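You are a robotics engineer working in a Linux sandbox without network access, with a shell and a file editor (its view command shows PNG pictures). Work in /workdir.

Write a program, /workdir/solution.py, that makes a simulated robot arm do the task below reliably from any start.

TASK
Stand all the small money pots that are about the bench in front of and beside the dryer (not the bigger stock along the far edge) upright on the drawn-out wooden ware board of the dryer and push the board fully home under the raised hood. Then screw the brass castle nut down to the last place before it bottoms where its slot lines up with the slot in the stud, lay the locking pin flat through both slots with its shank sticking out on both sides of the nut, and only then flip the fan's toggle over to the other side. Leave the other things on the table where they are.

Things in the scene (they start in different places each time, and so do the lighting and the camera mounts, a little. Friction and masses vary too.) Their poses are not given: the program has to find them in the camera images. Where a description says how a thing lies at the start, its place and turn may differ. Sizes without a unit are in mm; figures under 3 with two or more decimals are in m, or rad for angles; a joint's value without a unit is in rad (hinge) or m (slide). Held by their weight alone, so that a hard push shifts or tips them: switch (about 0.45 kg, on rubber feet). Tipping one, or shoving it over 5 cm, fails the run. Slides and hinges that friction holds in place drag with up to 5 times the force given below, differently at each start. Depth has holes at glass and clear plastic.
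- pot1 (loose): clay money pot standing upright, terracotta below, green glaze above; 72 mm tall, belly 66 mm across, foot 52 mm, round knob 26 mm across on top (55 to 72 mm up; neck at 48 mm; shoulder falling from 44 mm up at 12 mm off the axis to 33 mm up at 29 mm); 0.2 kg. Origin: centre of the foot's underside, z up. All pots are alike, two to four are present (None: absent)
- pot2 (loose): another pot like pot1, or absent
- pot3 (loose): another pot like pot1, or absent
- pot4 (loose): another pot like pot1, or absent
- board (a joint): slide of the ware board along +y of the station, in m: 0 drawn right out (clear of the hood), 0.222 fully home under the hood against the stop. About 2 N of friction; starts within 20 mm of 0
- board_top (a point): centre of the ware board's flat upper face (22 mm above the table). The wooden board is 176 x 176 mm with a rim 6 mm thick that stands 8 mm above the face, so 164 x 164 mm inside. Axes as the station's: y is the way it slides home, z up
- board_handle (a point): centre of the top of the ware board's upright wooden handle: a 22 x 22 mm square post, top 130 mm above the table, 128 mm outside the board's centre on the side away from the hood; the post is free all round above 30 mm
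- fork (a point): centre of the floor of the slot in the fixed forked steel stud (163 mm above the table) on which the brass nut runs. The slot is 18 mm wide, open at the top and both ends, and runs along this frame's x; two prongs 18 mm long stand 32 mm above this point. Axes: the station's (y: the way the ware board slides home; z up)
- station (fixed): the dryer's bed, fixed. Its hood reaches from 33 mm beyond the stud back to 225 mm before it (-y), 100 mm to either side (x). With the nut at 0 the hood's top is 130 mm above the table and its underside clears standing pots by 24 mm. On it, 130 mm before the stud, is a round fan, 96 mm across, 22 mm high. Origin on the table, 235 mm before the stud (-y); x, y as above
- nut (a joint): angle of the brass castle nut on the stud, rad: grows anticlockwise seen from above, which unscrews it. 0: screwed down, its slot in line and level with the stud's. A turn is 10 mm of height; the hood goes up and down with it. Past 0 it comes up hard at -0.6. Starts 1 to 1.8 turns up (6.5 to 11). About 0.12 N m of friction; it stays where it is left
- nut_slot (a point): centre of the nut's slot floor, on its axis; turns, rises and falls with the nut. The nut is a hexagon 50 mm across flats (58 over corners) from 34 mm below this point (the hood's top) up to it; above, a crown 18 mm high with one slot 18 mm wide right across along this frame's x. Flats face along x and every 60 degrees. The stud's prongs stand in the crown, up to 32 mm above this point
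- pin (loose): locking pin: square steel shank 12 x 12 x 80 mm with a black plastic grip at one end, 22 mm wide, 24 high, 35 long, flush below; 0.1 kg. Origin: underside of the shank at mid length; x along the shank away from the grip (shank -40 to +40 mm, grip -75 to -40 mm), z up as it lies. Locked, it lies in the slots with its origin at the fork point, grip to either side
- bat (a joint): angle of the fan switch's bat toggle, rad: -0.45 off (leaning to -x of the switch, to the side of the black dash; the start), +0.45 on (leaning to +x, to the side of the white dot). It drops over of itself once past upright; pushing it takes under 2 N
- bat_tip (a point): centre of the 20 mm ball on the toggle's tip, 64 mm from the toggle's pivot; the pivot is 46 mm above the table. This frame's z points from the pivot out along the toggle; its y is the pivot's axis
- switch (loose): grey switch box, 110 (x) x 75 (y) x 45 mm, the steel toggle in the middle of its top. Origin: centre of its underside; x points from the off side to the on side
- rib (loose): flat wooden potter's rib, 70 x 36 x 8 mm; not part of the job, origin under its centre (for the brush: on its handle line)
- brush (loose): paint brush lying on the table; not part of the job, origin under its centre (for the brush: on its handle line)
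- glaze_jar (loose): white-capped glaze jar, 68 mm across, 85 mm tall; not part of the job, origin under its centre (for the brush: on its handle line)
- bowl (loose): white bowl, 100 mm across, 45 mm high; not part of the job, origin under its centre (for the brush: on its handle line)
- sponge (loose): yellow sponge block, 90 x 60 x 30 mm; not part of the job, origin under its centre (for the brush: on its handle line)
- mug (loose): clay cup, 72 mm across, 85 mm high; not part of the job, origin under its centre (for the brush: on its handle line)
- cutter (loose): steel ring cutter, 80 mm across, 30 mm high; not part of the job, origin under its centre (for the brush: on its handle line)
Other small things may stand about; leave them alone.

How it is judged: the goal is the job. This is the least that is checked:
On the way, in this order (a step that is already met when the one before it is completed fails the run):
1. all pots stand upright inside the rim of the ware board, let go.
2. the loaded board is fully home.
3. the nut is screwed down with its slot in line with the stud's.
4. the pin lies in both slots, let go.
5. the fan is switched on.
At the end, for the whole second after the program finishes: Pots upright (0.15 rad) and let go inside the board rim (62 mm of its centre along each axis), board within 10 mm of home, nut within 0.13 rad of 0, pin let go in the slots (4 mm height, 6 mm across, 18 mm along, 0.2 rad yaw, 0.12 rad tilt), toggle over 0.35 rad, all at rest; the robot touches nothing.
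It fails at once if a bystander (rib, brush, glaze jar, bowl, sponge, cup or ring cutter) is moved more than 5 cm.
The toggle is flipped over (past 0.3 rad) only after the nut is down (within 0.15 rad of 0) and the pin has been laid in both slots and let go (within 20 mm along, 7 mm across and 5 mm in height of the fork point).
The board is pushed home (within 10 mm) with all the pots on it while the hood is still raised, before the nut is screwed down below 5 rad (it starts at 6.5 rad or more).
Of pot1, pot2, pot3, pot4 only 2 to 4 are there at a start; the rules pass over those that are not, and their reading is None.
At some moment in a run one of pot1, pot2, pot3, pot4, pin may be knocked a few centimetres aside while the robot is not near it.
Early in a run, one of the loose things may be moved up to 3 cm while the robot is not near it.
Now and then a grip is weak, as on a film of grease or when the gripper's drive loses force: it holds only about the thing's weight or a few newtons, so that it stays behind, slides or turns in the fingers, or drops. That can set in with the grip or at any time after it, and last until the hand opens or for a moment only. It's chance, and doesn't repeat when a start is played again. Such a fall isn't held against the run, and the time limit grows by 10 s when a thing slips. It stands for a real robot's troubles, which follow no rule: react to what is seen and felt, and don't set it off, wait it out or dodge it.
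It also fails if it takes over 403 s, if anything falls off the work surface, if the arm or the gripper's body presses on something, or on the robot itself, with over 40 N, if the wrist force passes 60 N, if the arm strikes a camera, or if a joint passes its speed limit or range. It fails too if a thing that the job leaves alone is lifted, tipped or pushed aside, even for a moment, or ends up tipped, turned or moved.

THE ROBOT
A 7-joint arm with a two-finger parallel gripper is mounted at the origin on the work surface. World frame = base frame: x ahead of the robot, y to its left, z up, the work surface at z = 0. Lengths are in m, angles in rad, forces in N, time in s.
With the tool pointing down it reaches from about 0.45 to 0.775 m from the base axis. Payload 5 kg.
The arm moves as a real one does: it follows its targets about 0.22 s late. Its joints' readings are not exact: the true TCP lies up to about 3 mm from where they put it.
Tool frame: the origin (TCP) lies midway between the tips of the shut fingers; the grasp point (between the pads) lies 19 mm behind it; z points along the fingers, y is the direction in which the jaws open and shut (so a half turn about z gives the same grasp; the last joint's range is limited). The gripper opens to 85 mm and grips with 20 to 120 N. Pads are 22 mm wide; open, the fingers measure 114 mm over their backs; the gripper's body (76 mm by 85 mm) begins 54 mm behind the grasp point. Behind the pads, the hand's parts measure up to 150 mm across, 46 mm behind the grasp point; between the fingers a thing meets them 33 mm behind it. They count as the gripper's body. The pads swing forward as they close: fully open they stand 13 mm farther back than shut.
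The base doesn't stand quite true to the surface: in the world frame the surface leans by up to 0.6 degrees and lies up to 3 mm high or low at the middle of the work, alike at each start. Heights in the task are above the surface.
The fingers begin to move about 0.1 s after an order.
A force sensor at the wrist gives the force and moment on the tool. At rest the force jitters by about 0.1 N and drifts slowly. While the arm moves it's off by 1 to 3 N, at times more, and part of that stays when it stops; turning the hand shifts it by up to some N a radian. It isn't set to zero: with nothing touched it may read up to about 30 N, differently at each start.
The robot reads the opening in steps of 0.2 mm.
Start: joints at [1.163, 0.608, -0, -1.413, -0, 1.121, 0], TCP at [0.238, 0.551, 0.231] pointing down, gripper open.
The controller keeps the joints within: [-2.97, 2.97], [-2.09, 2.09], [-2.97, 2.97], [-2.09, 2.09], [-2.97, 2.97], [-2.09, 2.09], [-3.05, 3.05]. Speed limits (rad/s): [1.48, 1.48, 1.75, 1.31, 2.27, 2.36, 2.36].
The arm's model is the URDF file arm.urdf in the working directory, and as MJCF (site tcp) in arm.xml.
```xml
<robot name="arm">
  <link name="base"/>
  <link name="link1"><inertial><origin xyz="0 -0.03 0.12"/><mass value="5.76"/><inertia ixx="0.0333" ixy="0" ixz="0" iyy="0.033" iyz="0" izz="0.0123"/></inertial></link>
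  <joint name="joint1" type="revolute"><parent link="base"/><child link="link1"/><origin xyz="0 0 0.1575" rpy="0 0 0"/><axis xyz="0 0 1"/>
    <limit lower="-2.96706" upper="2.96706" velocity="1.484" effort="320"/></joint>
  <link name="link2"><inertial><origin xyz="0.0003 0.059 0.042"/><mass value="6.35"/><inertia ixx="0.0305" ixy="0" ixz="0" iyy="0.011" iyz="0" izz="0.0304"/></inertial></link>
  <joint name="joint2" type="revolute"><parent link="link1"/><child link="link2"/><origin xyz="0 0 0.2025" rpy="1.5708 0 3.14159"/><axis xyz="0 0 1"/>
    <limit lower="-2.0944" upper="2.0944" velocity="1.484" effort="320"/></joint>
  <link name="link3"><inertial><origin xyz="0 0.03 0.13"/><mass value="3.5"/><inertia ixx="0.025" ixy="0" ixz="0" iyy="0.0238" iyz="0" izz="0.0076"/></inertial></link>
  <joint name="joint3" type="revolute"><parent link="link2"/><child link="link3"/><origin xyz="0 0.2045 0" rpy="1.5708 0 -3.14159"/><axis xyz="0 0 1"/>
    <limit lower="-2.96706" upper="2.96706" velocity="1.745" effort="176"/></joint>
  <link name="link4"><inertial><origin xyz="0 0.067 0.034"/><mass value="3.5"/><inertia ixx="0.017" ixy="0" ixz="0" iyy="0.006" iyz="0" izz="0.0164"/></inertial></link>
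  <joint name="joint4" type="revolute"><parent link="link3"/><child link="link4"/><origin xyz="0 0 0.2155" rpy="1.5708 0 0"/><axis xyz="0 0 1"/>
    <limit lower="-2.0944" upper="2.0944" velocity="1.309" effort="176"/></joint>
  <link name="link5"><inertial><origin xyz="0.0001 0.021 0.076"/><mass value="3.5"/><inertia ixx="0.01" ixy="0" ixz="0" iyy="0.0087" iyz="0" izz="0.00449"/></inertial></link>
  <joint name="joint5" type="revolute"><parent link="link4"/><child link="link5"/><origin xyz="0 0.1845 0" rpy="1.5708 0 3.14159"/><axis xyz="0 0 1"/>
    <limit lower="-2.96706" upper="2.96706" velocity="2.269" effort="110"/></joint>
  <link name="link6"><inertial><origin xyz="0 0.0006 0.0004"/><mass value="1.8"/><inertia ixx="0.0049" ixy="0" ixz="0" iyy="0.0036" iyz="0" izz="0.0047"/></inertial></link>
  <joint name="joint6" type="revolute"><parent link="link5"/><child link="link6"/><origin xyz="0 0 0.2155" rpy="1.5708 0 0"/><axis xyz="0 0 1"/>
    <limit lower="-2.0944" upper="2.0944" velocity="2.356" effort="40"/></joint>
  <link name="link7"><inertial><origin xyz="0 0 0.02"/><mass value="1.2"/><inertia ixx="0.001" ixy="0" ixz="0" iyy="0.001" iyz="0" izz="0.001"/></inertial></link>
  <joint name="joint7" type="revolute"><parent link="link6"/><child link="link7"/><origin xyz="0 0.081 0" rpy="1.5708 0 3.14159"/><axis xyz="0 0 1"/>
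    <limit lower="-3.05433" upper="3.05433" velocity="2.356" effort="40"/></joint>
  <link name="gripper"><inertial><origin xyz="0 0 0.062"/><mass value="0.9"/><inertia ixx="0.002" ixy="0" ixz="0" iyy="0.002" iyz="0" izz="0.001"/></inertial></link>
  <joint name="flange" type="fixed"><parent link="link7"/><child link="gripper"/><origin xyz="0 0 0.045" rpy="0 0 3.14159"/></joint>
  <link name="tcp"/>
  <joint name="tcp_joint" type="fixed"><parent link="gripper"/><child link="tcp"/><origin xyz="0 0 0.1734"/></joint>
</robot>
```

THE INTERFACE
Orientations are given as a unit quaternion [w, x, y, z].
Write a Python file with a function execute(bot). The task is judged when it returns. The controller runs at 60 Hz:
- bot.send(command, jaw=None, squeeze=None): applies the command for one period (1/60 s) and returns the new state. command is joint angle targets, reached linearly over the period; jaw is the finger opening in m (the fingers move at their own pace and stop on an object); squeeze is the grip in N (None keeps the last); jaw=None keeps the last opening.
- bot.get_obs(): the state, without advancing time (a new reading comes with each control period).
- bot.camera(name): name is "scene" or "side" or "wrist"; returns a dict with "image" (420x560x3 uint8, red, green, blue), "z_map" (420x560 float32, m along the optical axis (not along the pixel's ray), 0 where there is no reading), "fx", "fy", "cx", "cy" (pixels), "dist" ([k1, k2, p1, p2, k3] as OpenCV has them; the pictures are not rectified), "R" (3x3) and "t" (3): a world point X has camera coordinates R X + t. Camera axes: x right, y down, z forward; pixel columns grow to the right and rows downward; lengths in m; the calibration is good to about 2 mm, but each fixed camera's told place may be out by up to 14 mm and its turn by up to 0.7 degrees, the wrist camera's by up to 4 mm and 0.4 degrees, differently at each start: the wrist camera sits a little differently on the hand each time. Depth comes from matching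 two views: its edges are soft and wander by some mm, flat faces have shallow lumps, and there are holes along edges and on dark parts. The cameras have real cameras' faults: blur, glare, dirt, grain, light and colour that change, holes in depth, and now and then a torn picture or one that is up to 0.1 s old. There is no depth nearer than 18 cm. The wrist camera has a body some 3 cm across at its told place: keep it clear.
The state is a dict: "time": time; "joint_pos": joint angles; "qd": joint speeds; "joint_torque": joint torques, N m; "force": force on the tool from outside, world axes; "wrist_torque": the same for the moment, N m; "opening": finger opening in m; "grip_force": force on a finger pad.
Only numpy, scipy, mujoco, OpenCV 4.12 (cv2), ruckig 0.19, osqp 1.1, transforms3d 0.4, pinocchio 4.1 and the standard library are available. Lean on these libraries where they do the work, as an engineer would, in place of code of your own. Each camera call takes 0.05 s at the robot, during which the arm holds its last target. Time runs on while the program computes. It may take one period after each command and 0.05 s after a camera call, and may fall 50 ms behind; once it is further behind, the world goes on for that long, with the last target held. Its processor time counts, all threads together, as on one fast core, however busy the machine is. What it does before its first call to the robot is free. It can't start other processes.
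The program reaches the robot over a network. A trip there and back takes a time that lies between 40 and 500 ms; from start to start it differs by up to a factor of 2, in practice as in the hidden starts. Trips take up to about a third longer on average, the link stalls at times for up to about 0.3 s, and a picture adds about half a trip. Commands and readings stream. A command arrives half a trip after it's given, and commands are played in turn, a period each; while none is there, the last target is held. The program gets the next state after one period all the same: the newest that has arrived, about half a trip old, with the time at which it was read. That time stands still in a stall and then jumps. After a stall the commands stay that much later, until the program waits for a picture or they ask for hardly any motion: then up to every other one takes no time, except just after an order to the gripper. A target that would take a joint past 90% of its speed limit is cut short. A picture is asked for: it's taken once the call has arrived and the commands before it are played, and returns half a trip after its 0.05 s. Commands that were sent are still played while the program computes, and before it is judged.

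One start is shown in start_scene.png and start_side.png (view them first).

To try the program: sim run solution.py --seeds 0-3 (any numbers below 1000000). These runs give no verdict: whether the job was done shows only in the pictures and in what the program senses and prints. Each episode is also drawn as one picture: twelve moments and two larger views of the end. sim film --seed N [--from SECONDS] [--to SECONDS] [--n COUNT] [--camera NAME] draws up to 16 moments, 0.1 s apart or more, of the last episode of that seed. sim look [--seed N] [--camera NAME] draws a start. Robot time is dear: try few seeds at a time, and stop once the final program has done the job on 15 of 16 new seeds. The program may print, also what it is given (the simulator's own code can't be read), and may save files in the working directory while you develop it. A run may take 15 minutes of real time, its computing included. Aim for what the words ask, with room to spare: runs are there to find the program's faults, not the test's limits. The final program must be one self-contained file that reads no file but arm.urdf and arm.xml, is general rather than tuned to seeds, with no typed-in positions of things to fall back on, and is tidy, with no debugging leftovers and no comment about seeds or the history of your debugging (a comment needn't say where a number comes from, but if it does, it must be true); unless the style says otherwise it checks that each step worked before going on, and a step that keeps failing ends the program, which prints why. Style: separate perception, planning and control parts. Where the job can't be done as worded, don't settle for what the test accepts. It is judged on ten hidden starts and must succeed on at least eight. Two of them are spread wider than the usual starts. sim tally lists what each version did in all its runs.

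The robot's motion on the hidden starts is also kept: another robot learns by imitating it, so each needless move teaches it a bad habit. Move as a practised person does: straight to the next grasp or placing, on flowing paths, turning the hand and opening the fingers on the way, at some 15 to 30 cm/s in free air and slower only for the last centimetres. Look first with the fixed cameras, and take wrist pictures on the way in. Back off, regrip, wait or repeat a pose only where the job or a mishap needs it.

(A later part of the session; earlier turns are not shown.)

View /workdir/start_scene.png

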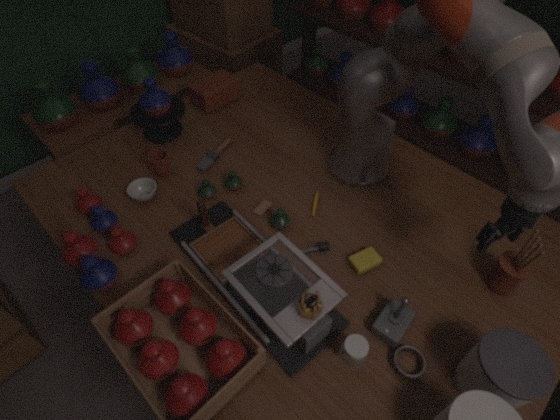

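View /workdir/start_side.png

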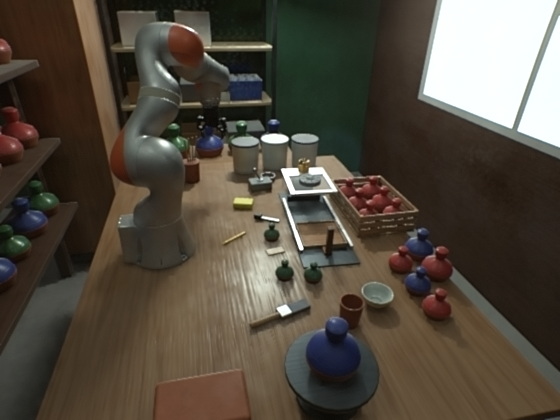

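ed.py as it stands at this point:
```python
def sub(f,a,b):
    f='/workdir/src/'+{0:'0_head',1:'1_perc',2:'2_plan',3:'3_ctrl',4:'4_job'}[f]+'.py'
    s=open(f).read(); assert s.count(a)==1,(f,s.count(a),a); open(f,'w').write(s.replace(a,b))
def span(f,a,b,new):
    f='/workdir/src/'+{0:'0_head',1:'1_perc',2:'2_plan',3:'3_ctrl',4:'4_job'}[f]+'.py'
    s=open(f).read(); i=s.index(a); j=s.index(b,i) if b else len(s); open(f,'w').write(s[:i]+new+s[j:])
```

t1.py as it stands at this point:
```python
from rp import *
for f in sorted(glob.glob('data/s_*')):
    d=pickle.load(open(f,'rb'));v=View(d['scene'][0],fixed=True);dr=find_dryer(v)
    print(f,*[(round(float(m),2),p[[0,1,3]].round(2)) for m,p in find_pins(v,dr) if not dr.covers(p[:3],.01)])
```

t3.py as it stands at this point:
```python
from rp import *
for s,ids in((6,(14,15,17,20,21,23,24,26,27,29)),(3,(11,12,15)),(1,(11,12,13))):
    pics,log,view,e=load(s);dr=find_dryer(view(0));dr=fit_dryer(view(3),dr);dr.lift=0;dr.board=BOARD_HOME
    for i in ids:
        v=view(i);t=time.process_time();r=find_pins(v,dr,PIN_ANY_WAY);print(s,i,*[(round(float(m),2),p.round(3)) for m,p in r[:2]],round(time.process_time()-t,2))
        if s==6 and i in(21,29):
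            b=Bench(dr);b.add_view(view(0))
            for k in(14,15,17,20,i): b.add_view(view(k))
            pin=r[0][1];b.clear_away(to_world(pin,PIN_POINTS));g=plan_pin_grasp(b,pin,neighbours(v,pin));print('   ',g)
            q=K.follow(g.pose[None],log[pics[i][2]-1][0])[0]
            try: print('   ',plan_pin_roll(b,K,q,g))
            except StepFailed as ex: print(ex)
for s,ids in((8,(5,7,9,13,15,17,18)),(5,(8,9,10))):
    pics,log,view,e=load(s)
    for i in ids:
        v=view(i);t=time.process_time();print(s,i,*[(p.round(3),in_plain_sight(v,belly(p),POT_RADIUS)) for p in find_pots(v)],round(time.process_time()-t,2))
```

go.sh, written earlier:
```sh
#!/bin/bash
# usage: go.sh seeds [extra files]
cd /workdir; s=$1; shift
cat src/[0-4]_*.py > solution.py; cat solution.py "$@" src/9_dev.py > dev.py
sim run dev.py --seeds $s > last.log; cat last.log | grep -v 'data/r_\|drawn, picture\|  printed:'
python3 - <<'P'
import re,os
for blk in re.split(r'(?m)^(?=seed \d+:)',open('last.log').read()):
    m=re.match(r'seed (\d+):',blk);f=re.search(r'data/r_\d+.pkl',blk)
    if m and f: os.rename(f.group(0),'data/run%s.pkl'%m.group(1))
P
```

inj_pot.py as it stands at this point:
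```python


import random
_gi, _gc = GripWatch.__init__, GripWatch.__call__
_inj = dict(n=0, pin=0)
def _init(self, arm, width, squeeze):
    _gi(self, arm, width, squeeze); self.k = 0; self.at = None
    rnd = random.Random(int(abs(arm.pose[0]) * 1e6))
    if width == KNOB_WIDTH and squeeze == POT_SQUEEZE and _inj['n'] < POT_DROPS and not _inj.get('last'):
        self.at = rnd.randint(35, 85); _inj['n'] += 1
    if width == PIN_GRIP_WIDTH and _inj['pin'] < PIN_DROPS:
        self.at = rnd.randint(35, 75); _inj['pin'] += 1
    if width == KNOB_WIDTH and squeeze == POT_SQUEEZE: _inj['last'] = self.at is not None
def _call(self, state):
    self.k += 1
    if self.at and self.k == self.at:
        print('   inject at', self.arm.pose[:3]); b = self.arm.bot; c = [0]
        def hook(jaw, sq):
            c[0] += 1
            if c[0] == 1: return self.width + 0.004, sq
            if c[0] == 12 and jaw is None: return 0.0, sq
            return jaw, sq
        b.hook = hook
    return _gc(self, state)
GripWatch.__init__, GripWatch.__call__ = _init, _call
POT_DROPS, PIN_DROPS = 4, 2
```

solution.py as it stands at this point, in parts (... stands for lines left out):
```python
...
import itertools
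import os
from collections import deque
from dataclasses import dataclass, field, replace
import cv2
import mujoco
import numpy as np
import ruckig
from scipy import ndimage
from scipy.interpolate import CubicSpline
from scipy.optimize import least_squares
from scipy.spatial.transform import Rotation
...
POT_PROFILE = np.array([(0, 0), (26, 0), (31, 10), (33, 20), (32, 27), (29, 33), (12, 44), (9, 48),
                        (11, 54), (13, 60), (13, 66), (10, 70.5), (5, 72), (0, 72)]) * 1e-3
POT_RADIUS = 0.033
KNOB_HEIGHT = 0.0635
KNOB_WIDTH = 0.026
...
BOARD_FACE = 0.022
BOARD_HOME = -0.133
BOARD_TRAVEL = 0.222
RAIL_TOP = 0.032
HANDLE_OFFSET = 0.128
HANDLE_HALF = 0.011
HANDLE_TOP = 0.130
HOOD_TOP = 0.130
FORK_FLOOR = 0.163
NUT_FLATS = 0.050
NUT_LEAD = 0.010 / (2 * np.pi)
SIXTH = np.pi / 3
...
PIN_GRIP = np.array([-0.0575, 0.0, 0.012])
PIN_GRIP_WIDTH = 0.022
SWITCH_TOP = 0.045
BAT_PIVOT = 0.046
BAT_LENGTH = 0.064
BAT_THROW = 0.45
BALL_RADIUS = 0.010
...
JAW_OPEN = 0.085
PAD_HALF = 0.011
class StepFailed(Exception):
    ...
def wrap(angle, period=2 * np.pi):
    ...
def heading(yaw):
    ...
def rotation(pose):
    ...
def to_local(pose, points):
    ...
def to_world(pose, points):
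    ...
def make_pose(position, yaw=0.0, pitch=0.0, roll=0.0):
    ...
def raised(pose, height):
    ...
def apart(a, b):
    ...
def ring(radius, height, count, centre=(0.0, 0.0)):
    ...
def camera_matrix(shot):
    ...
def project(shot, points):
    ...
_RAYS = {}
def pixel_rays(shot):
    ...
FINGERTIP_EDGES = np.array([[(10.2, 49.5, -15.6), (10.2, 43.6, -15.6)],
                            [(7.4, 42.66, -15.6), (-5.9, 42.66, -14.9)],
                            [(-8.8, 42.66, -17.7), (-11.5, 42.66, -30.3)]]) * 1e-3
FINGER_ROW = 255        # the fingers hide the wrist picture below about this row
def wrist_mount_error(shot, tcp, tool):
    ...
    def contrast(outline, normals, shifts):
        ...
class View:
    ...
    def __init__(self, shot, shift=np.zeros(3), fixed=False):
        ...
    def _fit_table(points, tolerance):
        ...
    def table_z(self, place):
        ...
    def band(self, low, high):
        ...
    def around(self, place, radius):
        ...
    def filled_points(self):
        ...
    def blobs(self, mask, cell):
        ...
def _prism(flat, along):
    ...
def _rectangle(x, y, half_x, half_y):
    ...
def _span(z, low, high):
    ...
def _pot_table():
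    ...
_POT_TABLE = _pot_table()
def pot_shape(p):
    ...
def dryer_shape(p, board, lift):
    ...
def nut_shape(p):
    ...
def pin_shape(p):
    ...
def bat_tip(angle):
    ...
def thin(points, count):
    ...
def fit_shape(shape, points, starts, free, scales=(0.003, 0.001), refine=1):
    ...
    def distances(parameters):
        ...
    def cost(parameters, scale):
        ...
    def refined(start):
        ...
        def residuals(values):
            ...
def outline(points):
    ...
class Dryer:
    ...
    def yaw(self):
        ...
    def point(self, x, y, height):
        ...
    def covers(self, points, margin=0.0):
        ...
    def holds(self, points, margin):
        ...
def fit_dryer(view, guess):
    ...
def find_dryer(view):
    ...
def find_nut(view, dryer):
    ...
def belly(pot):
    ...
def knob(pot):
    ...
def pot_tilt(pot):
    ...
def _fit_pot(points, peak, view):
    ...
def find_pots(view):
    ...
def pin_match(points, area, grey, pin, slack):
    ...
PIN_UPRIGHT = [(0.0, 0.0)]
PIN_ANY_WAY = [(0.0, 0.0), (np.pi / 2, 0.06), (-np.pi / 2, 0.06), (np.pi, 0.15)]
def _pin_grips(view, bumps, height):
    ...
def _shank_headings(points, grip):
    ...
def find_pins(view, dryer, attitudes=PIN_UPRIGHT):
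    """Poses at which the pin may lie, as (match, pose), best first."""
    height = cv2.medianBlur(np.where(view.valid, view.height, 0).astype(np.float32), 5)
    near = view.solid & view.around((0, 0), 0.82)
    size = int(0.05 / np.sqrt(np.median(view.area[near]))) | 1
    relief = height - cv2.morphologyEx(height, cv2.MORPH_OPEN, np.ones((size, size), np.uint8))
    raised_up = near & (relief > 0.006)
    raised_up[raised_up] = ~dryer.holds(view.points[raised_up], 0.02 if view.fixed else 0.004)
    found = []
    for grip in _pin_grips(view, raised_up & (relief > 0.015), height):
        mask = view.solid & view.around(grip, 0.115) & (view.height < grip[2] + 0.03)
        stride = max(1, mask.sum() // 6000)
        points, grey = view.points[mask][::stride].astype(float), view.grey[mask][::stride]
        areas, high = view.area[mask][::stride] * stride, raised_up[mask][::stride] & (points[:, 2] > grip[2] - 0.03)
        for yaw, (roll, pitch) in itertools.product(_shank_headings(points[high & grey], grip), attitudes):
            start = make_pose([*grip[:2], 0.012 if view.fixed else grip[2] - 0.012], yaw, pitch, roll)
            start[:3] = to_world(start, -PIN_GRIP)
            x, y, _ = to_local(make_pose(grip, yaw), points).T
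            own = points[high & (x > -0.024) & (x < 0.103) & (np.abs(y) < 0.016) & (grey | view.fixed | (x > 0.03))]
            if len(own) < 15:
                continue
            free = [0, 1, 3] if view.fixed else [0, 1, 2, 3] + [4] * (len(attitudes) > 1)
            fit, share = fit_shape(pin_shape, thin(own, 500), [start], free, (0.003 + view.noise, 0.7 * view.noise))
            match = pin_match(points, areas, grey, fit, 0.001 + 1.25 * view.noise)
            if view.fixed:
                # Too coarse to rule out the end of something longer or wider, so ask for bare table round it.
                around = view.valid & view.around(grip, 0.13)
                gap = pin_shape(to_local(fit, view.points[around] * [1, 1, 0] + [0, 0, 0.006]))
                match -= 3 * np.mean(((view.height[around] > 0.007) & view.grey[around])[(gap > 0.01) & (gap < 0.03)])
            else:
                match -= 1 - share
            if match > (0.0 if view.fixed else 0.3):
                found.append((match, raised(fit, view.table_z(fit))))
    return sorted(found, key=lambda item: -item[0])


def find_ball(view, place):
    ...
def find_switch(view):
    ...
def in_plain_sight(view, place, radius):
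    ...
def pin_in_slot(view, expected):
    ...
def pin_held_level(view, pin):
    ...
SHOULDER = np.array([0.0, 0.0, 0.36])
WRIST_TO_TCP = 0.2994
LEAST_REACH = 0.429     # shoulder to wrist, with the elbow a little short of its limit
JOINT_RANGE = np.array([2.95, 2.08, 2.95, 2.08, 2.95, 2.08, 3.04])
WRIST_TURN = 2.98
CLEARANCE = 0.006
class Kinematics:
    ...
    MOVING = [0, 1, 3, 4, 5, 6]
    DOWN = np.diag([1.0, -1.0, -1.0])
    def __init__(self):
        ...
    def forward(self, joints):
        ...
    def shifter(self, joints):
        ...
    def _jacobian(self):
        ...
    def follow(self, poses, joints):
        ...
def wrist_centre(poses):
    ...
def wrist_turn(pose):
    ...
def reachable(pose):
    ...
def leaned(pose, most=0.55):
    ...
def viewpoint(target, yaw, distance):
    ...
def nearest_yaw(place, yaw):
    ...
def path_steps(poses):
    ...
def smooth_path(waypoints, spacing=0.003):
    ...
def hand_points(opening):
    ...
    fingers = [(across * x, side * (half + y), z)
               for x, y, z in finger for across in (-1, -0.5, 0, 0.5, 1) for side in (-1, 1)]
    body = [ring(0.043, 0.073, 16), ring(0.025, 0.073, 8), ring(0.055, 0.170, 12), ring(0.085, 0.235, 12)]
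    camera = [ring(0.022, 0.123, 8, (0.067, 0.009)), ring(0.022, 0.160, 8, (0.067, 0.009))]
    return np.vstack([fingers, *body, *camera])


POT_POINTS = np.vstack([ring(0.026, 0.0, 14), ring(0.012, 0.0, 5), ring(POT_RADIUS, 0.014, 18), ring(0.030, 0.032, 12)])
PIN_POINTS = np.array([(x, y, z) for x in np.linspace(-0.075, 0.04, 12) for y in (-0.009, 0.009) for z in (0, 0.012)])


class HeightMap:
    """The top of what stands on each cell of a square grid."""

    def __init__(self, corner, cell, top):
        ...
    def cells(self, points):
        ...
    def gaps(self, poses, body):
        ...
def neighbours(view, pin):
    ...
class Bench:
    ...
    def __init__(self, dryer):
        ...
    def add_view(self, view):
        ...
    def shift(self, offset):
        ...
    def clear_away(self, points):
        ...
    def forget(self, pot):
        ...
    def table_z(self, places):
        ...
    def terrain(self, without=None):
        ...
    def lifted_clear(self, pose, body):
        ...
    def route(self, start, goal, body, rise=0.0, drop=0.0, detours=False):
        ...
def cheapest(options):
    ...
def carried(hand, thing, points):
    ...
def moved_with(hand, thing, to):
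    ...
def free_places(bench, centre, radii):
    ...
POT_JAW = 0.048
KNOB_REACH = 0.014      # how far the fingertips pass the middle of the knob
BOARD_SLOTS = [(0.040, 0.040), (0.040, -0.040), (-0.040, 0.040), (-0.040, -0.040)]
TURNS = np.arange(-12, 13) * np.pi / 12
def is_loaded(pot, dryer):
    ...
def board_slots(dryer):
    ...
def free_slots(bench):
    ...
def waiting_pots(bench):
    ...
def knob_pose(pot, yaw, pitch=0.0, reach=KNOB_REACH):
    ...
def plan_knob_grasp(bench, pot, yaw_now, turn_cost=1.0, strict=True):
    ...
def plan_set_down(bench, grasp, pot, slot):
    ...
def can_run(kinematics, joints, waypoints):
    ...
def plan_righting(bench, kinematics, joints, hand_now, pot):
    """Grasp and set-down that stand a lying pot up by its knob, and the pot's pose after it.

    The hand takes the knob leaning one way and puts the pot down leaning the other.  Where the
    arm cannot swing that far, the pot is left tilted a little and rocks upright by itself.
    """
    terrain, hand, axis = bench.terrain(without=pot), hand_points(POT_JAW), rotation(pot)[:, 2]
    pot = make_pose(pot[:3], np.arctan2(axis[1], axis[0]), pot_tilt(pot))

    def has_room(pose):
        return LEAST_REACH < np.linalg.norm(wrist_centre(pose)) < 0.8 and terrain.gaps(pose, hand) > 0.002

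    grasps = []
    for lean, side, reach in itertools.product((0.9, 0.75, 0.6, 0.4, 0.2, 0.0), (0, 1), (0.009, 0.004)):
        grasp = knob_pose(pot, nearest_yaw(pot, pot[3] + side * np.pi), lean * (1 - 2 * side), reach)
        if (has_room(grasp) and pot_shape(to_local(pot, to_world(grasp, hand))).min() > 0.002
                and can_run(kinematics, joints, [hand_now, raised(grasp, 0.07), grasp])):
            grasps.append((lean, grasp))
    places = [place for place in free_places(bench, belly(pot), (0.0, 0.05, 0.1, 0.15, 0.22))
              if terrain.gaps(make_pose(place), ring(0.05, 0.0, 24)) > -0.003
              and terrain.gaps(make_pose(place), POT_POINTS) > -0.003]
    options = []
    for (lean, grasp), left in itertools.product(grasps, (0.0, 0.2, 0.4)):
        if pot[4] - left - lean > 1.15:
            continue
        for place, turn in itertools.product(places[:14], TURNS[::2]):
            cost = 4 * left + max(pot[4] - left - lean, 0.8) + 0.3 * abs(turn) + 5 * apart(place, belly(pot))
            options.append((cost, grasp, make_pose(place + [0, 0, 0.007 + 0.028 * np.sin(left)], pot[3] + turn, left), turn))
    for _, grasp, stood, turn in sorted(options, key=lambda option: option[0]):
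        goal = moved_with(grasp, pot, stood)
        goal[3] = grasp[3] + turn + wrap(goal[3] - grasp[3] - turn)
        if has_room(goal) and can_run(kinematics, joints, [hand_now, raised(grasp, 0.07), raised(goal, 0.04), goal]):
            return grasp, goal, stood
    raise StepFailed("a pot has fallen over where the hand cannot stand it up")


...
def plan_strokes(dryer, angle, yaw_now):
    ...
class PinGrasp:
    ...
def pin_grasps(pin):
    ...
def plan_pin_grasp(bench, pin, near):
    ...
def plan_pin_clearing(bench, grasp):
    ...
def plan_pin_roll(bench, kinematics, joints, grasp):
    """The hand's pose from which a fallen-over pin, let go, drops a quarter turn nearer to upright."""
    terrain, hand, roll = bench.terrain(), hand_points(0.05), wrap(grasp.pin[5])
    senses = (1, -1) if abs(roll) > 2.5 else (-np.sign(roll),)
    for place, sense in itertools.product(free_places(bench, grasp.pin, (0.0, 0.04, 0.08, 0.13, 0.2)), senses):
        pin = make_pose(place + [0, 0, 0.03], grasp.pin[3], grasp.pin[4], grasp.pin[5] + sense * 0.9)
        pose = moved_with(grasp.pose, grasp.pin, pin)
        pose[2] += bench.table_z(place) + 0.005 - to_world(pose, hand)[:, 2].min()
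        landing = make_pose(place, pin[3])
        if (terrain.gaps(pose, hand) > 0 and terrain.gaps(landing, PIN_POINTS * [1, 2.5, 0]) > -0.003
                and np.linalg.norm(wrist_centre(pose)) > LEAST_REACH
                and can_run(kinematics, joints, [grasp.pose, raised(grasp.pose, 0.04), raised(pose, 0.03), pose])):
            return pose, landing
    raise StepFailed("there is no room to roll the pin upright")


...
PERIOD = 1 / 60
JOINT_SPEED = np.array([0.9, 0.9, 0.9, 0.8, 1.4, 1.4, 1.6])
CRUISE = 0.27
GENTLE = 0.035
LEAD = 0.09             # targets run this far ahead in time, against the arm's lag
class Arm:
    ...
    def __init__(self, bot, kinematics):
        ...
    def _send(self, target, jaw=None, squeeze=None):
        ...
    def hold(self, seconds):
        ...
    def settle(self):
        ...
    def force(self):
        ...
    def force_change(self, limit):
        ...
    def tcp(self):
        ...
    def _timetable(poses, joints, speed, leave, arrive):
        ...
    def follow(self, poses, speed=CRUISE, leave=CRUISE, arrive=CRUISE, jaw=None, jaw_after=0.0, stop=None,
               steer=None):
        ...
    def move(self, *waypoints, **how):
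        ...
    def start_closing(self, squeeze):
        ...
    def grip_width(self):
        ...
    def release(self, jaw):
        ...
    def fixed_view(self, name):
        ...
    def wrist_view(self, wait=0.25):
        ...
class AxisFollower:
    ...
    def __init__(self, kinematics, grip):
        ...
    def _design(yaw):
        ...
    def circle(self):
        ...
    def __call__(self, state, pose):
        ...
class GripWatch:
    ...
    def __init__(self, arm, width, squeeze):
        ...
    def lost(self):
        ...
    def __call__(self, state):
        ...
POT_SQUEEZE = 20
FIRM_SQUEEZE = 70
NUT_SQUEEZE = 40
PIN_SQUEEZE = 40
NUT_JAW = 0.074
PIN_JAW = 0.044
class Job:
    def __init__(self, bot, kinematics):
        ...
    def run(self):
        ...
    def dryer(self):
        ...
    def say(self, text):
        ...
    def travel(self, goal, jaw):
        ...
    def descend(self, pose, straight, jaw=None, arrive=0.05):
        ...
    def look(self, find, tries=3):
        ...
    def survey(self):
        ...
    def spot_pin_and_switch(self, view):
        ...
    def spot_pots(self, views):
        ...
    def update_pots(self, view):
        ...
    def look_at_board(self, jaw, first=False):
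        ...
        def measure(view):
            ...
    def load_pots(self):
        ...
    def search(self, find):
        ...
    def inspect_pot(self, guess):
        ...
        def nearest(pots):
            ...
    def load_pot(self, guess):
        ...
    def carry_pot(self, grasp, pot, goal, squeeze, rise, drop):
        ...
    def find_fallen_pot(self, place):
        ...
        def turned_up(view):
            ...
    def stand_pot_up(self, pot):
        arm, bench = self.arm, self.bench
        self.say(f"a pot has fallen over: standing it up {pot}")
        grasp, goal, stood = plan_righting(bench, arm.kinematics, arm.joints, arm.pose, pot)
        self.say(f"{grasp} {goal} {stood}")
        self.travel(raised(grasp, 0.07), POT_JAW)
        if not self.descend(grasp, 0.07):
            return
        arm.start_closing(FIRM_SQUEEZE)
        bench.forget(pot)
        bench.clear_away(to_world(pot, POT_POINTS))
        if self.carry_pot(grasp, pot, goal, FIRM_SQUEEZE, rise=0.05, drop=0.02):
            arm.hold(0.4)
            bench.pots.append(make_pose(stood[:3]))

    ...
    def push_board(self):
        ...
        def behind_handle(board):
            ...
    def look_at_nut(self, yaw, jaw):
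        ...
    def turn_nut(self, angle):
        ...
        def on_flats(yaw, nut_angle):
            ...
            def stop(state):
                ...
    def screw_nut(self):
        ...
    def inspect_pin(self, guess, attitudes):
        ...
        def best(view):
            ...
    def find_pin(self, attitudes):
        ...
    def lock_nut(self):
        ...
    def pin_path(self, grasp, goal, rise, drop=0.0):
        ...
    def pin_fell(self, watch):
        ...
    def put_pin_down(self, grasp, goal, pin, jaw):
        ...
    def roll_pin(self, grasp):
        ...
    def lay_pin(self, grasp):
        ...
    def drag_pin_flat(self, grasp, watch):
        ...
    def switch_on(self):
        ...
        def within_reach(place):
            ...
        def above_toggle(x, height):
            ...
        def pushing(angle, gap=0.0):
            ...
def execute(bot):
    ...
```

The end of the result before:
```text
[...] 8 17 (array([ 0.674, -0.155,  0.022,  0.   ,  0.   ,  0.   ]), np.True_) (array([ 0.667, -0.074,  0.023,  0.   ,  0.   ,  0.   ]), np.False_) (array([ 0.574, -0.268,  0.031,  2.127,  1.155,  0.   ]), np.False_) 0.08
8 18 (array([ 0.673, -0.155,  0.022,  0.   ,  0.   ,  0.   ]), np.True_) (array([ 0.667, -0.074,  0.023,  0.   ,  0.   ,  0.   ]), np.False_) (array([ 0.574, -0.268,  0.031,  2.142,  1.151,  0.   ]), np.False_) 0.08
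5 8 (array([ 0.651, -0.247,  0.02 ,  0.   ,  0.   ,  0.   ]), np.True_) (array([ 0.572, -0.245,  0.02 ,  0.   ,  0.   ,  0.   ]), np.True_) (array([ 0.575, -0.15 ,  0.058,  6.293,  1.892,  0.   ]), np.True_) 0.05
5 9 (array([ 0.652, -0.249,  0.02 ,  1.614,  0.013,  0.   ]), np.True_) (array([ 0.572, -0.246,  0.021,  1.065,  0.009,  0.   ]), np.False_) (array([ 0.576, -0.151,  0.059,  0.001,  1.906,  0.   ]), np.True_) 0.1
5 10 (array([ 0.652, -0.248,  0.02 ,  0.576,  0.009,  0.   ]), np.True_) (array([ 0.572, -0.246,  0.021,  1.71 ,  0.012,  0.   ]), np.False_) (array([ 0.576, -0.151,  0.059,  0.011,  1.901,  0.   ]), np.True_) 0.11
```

```bash
cd /workdir; python3 - <<'E'
from ed import *
sub(1,"            start = make_pose([*grip[:2], 0.012 if view.fixed else grip[2] - 0.012], yaw, pitch, roll)\n","            # On its side the shank lies off the grip's middle, which skews the heading.\n            level = 0.012 if view.fixed else grip[2] - 0.012\n            start = make_pose([*grip[:2], level], yaw - 0.1 * np.sin(roll), pitch, roll)\n")
sub(1,"    raised_up = near & (relief > 0.006)\n","    raised_up = near & ((view.height if view.fixed else relief) > 0.006)\n")
sub(2,"POT_POINTS = np.vstack([ring(0.026, 0.0, 14), ring(0.012, 0.0, 5), ring(POT_RADIUS, 0.014, 18), ring(0.030, 0.032, 12)])","POT_POINTS = np.vstack([ring(0.012, 0.0, 5), ring(0.026, 0.0, 14), ring(POT_RADIUS, 0.014, 18), ring(0.031, 0.030, 12),\n                        ring(0.013, 0.066, 8)])")
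sub(2,"(0.9, 0.75, 0.6, 0.4, 0.2, 0.0), (0, 1)","(0.9, 0.75, 0.6, 0.4, 0.2, 0.0, -0.2), (0, 1)")
sub(2,"""    arm cannot swing that far, the pot is left tilted a little and rocks upright by itself.
""","""    arm cannot swing that far, the pot is left tilted a little and rocks upright by itself; failing
    that it is only laid down again with its knob pointing away from the robot, for a second try.
""")
span(2,"    for (lean, grasp), left in itertools.product(grasps","    for _, grasp, stood, turn in",'''    for (lean, grasp), left in itertools.product(grasps, (0.0, 0.2, 0.4, pot[4])):
        if pot[4] - left - lean > 1.15:
            continue
        tilted = make_pose([0, 0, 0], 0.0, left)
        height, offset = 0.005 - to_world(tilted, POT_POINTS)[:, 2].min(), belly(tilted)[0]
        for place, turn in itertools.product(places[:14], TURNS[::2]):
            if left == pot[4] and heading(pot[3] + turn)[:2] @ place[:2] < 0.6 * np.hypot(*place[:2]):
                continue
            cost = 4 * left + max(pot[4] - left - lean, 0.8) + 0.3 * abs(turn) + 5 * apart(place, belly(pot))
            foot = place + [0, 0, height] - offset * heading(pot[3] + turn)
            options.append((cost, grasp, make_pose(foot, pot[3] + turn, left), turn))
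''')
sub(4,"bench.pots.append(make_pose(stood[:3]))","bench.pots.append(stood)")
span(2,"    for place, sense in itertools.product(free_places","        pose[2] +=",'''    places = free_places(bench, grasp.pin, (0.0, 0.05, 0.1, 0.16, 0.22))
    for place, turn, sense in itertools.product(places, (0.0, -0.7, 0.7, -1.4, 1.4), senses):
        pin = make_pose(place + [0, 0, 0.03], grasp.pin[3] + turn, 0.0, grasp.pin[5] + sense * 0.9)
        pose = moved_with(grasp.pose, grasp.pin, pin)
''')
E
cat src/[0-4]_*.py > solution.py;python3 t1.py | cut -c1-110 | sed -n '10p;16p'; python3 t3.py | head -14; sed -i 's/rnd.randint(35, 85)/rnd.randint(25, 95)/' inj_pot.py;  ./go.sh 5-8 inj_pot.py | cut -c1-200 | grep -v ' nut \[\|stroke'
```

```text
data/s_009.pkl (0.5, array([ 0.44, -0.41,  0.23])) (0.17, array([ 0.39, -0.42,  3.14]))
data/s_015.pkl (0.49, array([0.41, 0.14, 0.19])) (0.07, array([ 0.4 , -0.42,  0.12]))
6 14 (0.99, array([ 0.344,  0.314,  0.004,  0.231, -0.002,  0.   ])) (0.62, array([ 0.349,  0.308,  0.012,  0.303,  0.088, -1.571])) 0.03
6 15 (0.65, array([0.484, 0.269, 0.024, 0.74 , 0.033, 3.142])) 0.04
6 17 (0.62, array([ 0.48 ,  0.273,  0.016,  0.625, -0.031,  1.571])) (0.44, array([ 0.489,  0.263,  0.016,  0.749, -0.03 , -1.571])) 0.04
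6 20 (0.92, array([ 0.474,  0.273,  0.016,  0.644, -0.03 ,  1.571])) (0.37, array([0.482, 0.268, 0.023, 0.719, 0.033, 3.142])) 0.05
6 21 (0.64, array([0.484, 0.268, 0.024, 0.705, 0.031, 3.142])) (0.34, array([ 0.482,  0.268,  0.009,  0.724, -0.122,  0.   ])) 0.04
    PinGrasp(pose=array([ 0.441 ,  0.2316,  0.0076,  0.7053, -0.2   ,  0.    ]), jaw=0.044, width=0.022, pin=array([0.4842, 0.2683, 0.0236, 0.7053, 0.031 , 3.1416]), on_grip=np.True_)
    (array([ 0.4254,  0.2646,  0.0379,  0.8875, -0.1428, -0.9131]), array([0.4592, 0.3116, 0.0055, 0.7053, 0.    , 0.    ]))
6 23 (0.75, array([ 0.479,  0.274,  0.016,  0.636, -0.034,  1.571])) (0.52, array([0.484, 0.268, 0.023, 0.708, 0.036, 3.142])) 0.16
6 24 (0.79, array([ 0.479,  0.272,  0.016,  0.543, -0.033,  1.571])) (0.6, array([ 0.488,  0.263,  0.016,  0.706, -0.031, -1.571])) 0.1
6 26 (0.81, array([ 0.479,  0.273,  0.016,  0.575, -0.032,  1.571])) (0.48, array([ 0.487,  0.262,  0.016,  0.674, -0.031, -1.571])) 0.04
6 27 (0.82, array([ 0.477,  0.273,  0.016,  0.534, -0.034,  1.571])) (0.63, array([0.482, 0.268, 0.023, 0.579, 0.039, 3.142])) 0.06
6 29 (0.84, array([ 0.477,  0.274,  0.016,  0.514, -0.033,  1.571])) (0.6, array([0.481, 0.268, 0.023, 0.595, 0.03 , 3.142])) 0.04
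    PinGrasp(pose=array([ 0.4336,  0.2359,  0.0085,  0.5139, -0.2   ,  0.    ]), jaw=0.046, width=0.024, pin=array([ 0.4767,  0.274 ,  0.0161,  0.5139, -0.0326,  1.5708]), on_grip=np.True_)
there is no room to roll the pin upright
seed 5: ran (139.7 s, 3.8 s of it while the program computed)
  peaks (forces smoothed over 0.04 s; joint_speed as a share of its limit): {'wrist_N': 22.09, 'joint_speed': 0.68}
       0.0 s  found the dryer and 3 pots
       inject at [ 0.4798 -0.3915  0.089 ]
      12.1 s  the pot slipped from the fingers
      21.3 s  set a pot on the board
       inject at [ 0.4303 -0.018   0.0861]
      27.8 s  the pot slipped from the fingers
      35.7 s  set a pot on the board
       inject at [ 0.4952 -0.1963  0.0911]
      42.4 s  the pot has slid in the fingers
      44.1 s  set a pot on the board
      46.1 s  3 pots stand on the board
      54.2 s  the board is home 0.0002
      74.1 s  the nut is down with its slot in line
      76.3 s  pin [0.4299 0.1056 0.0018 5.6084 0.     0.    ] [ 0.3844  0.142   0.0071 -0.6748  0.12    0.    ] 0.044 True
       inject at [0.4082 0.1429 0.1379]
      81.0 s  the pin slipped from the fingers
      82.7 s  pin [0.4769 0.118  0.0016 5.6859 0.0013 0.    ] [ 0.4293  0.1504  0.0057 -0.5973  0.      0.    ] 0.044 True
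       inject at [0.4398 0.1503 0.1667]
      87.3 s  the pin slipped from the fingers
      94.7 s  pin [0.4059 0.1978 0.0206 2.5383 0.1483 3.1416] [0.4542 0.1645 0.0092 2.5383 0.     0.    ] 0.044 True
      96.5 s  the pin has fallen over: rolling it upright
     102.6 s  pin [0.394  0.1932 0.0207 2.3668 0.1449 3.1416] [0.4359 0.1522 0.0091 2.3668 0.     0.    ] 0.044 True
     104.5 s  the pin has fallen over: rolling it upright
     110.0 s  pin [0.3882 0.1851 0.0207 2.9152 0.1473 3.1416] [0.4453 0.1719 0.0093 2.9152 0.     0.    ] 0.044 True
     111.9 s  the pin has fallen over: rolling it upright
     117.4 s  pin [0.3797 0.1754 0.0205 2.76   0.1487 3.1416] [0.4341 0.1535 0.0092 2.76   0.     0.    ] 0.044 True
     119.3 s  the pin has fallen over: rolling it upright
     124.9 s  pin [0.374  0.1676 0.0207 2.6844 0.1493 3.1416] [0.4266 0.1417 0.0094 2.6844 0.     0.    ] 0.044 True
     126.9 s  the pin has fallen over: rolling it upright
     132.5 s  pin [0.3613 0.1582 0.0205 2.5118 0.1473 3.1416] [0.4087 0.1237 0.009  2.5118 0.     0.    ] 0.044 True
     134.4 s  the pin has fallen over: rolling it upright
    Stopped: the pin does not stay in the slots.
seed 6: ran (61.43 s, 3.48 s of it while the program computed)
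  peaks (forces smoothed over 0.04 s; joint_speed as a share of its limit): {'wrist_N': 48.21, 'joint_speed': 0.67}
       0.0 s  found the dryer and 3 pots
       inject at [ 0.4657 -0.0397  0.0896]
      10.3 s  the pot has slid in the fingers
      14.0 s  set a pot on the board
      21.2 s  set a pot on the board
       inject at [ 0.467  -0.3513  0.1265]
      27.7 s  the pot slipped from the fingers
      34.9 s  the pot has slid in the fingers
      37.1 s  set a pot on the board
    Stopped: a pot is missing.
seed 7: ran (78.98 s, 4.98 s of it while the program computed)
  peaks (forces smoothed over 0.04 s; joint_speed as a share of its limit): {'wrist_N': 25.13, 'joint_speed': 0.67}
       0.0 s  found the dryer and 4 pots
       inject at [ 0.4448 -0.1438  0.0875]
      11.3 s  the pot slipped from the fingers
      19.8 s  set a pot on the board
       inject at [ 0.5495 -0.1061  0.0897]
      26.1 s  the pot has slid in the fingers
      27.8 s  set a pot on the board
      35.3 s  set a pot on the board
       inject at [ 0.4605 -0.3679  0.1107]
      41.9 s  the pot slipped from the fingers
      48.1 s  the pot has slid in the fingers
      49.5 s  the pot slipped from the fingers
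       inject at [ 0.5135 -0.1167  0.1059]
      54.9 s  the pot slipped from the fingers
    Stopped: a pot fell and cannot be found.
seed 8: ran (95.51 s, 5.6 s of it while the program computed)
  peaks (forces smoothed over 0.04 s; joint_speed as a share of its limit): {'wrist_N': 54.48, 'joint_speed': 0.67}
       0.0 s  found the dryer and 4 pots
       inject at [ 0.4477 -0.0728  0.0857]
      10.9 s  the pot slipped from the fingers
      18.5 s  set a pot on the board
       inject at [ 0.5927 -0.0811  0.0896]
      25.2 s  the pot slipped from the fingers
      30.8 s  set a pot on the board
       inject at [ 0.5327 -0.3117  0.092 ]
      37.2 s  the pot slipped from the fingers
      47.5 s  there is no pot where one was expected
      54.5 s  set a pot on the board
      63.0 s  there is no pot where one was expected
      68.3 s  a pot has fallen over: standing it up [ 0.4945 -0.2826  0.0368  2.865   1.9044  0.    ]
      68.3 s  [ 0.4376 -0.2664  0.0121 -3.4182  0.2     0.    ] [ 0.4339 -0.2276  0.0218 -1.3238  0.2    -0.    ] [ 0.4195 -0.1702  0.0465  4.9594  1.9044  0.    ]
      79.0 s  a pot has fallen over: standing it up [ 0.4176 -0.1738  0.0382  4.98    1.9142  0.    ]
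      79.0 s  [ 0.4326 -0.2284  0.0143 -1.3032  0.9     0.    ] [ 0.4222 -0.247   0.0685 -1.8268 -1.0142  0.    ] [ 0.4231 -0.2437  0.0071 -1.8268  0.      0.    ]
      91.8 s  the pot has slid in the fingers
      92.4 s  the pot slipped from the fingers
    Traceback (most recent call last):
      File "/workdir/dev.py", line 1971, in execute
        try: _execute(r)
             ~~~~~~~~^^^
      File "/workdir/dev.py", line 1924, in execute
        job.run()
        ~~~~~~~^^
      File "/workdir/dev.py", line 1397, in run
        self.load_pots()
        ~~~~~~~~~~~~~~^^
      File "/workdir/dev.py", line 1516, in load_pots
        self.load_pot(min(waiting, key=lambda pot: (not self.dryer.covers(pot[:3]), apart(pot, self.arm.pose))))
        ~~~~~~~~~~~~~^^^^^^^^^^^^^^^^^^^^^^^^^^^^^^^^^^^^^^^^^^^^^^^^^^^^^^^^^^^^^^^^^^^^^^^^^^^^^^^^^^^^^^^^^^^
      File "/workdir/dev.py", line 1595, in load_pot
        if self.carry_pot(grasp, pot, goal, POT_SQUEEZE, rise=0.035, drop=0.012):
           ~~~~~~~~~~~~~~^^^^^^^^^^^^^^^^^^^^^^^^^^^^^^^^^^^^^^^^^^^^^^^^^^^^^^^
      File "/workdir/dev.py", line 1626, in carry_pot
        self.find_fallen_pot(watch.lost_at)
        ~~~~~~~~~~~~~~~~~~~~^^^^^^^^^^^^^^^
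      File "/workdir/dev.py", line 1640, in find_fallen_pot
        if self.look(turned_up, 2):
           ~~~~~~~~~^^^^^^^^^^^^^^
      File "/workdir/dev.py", line 1426, in look
        result = find(self.arm.wrist_view(0.25 if attempt == 0 else 0.05))
                      ~~~~~~~~~~~~~~~~~~~^^^^^^^^^^^^^^^^^^^^^^^^^^^^^^^^
      File "/workdir/dev.py", line 1310, in wrist_view
        shot = self.bot.camera("wrist")
      File "/workdir/dev.py", line 1967, in camera
        c=s.b.camera(n); pickle.dump(('c',(n,c,s.n,s.b.get_obs())),s.f); s.f.flush(); return c
                         ~~~~~~~~~~~^^^^^^^^^^^^^^^^^^^^^^^^^^^^^^^^^^^
    OSError: [Errno 27] File too large
4 run
```

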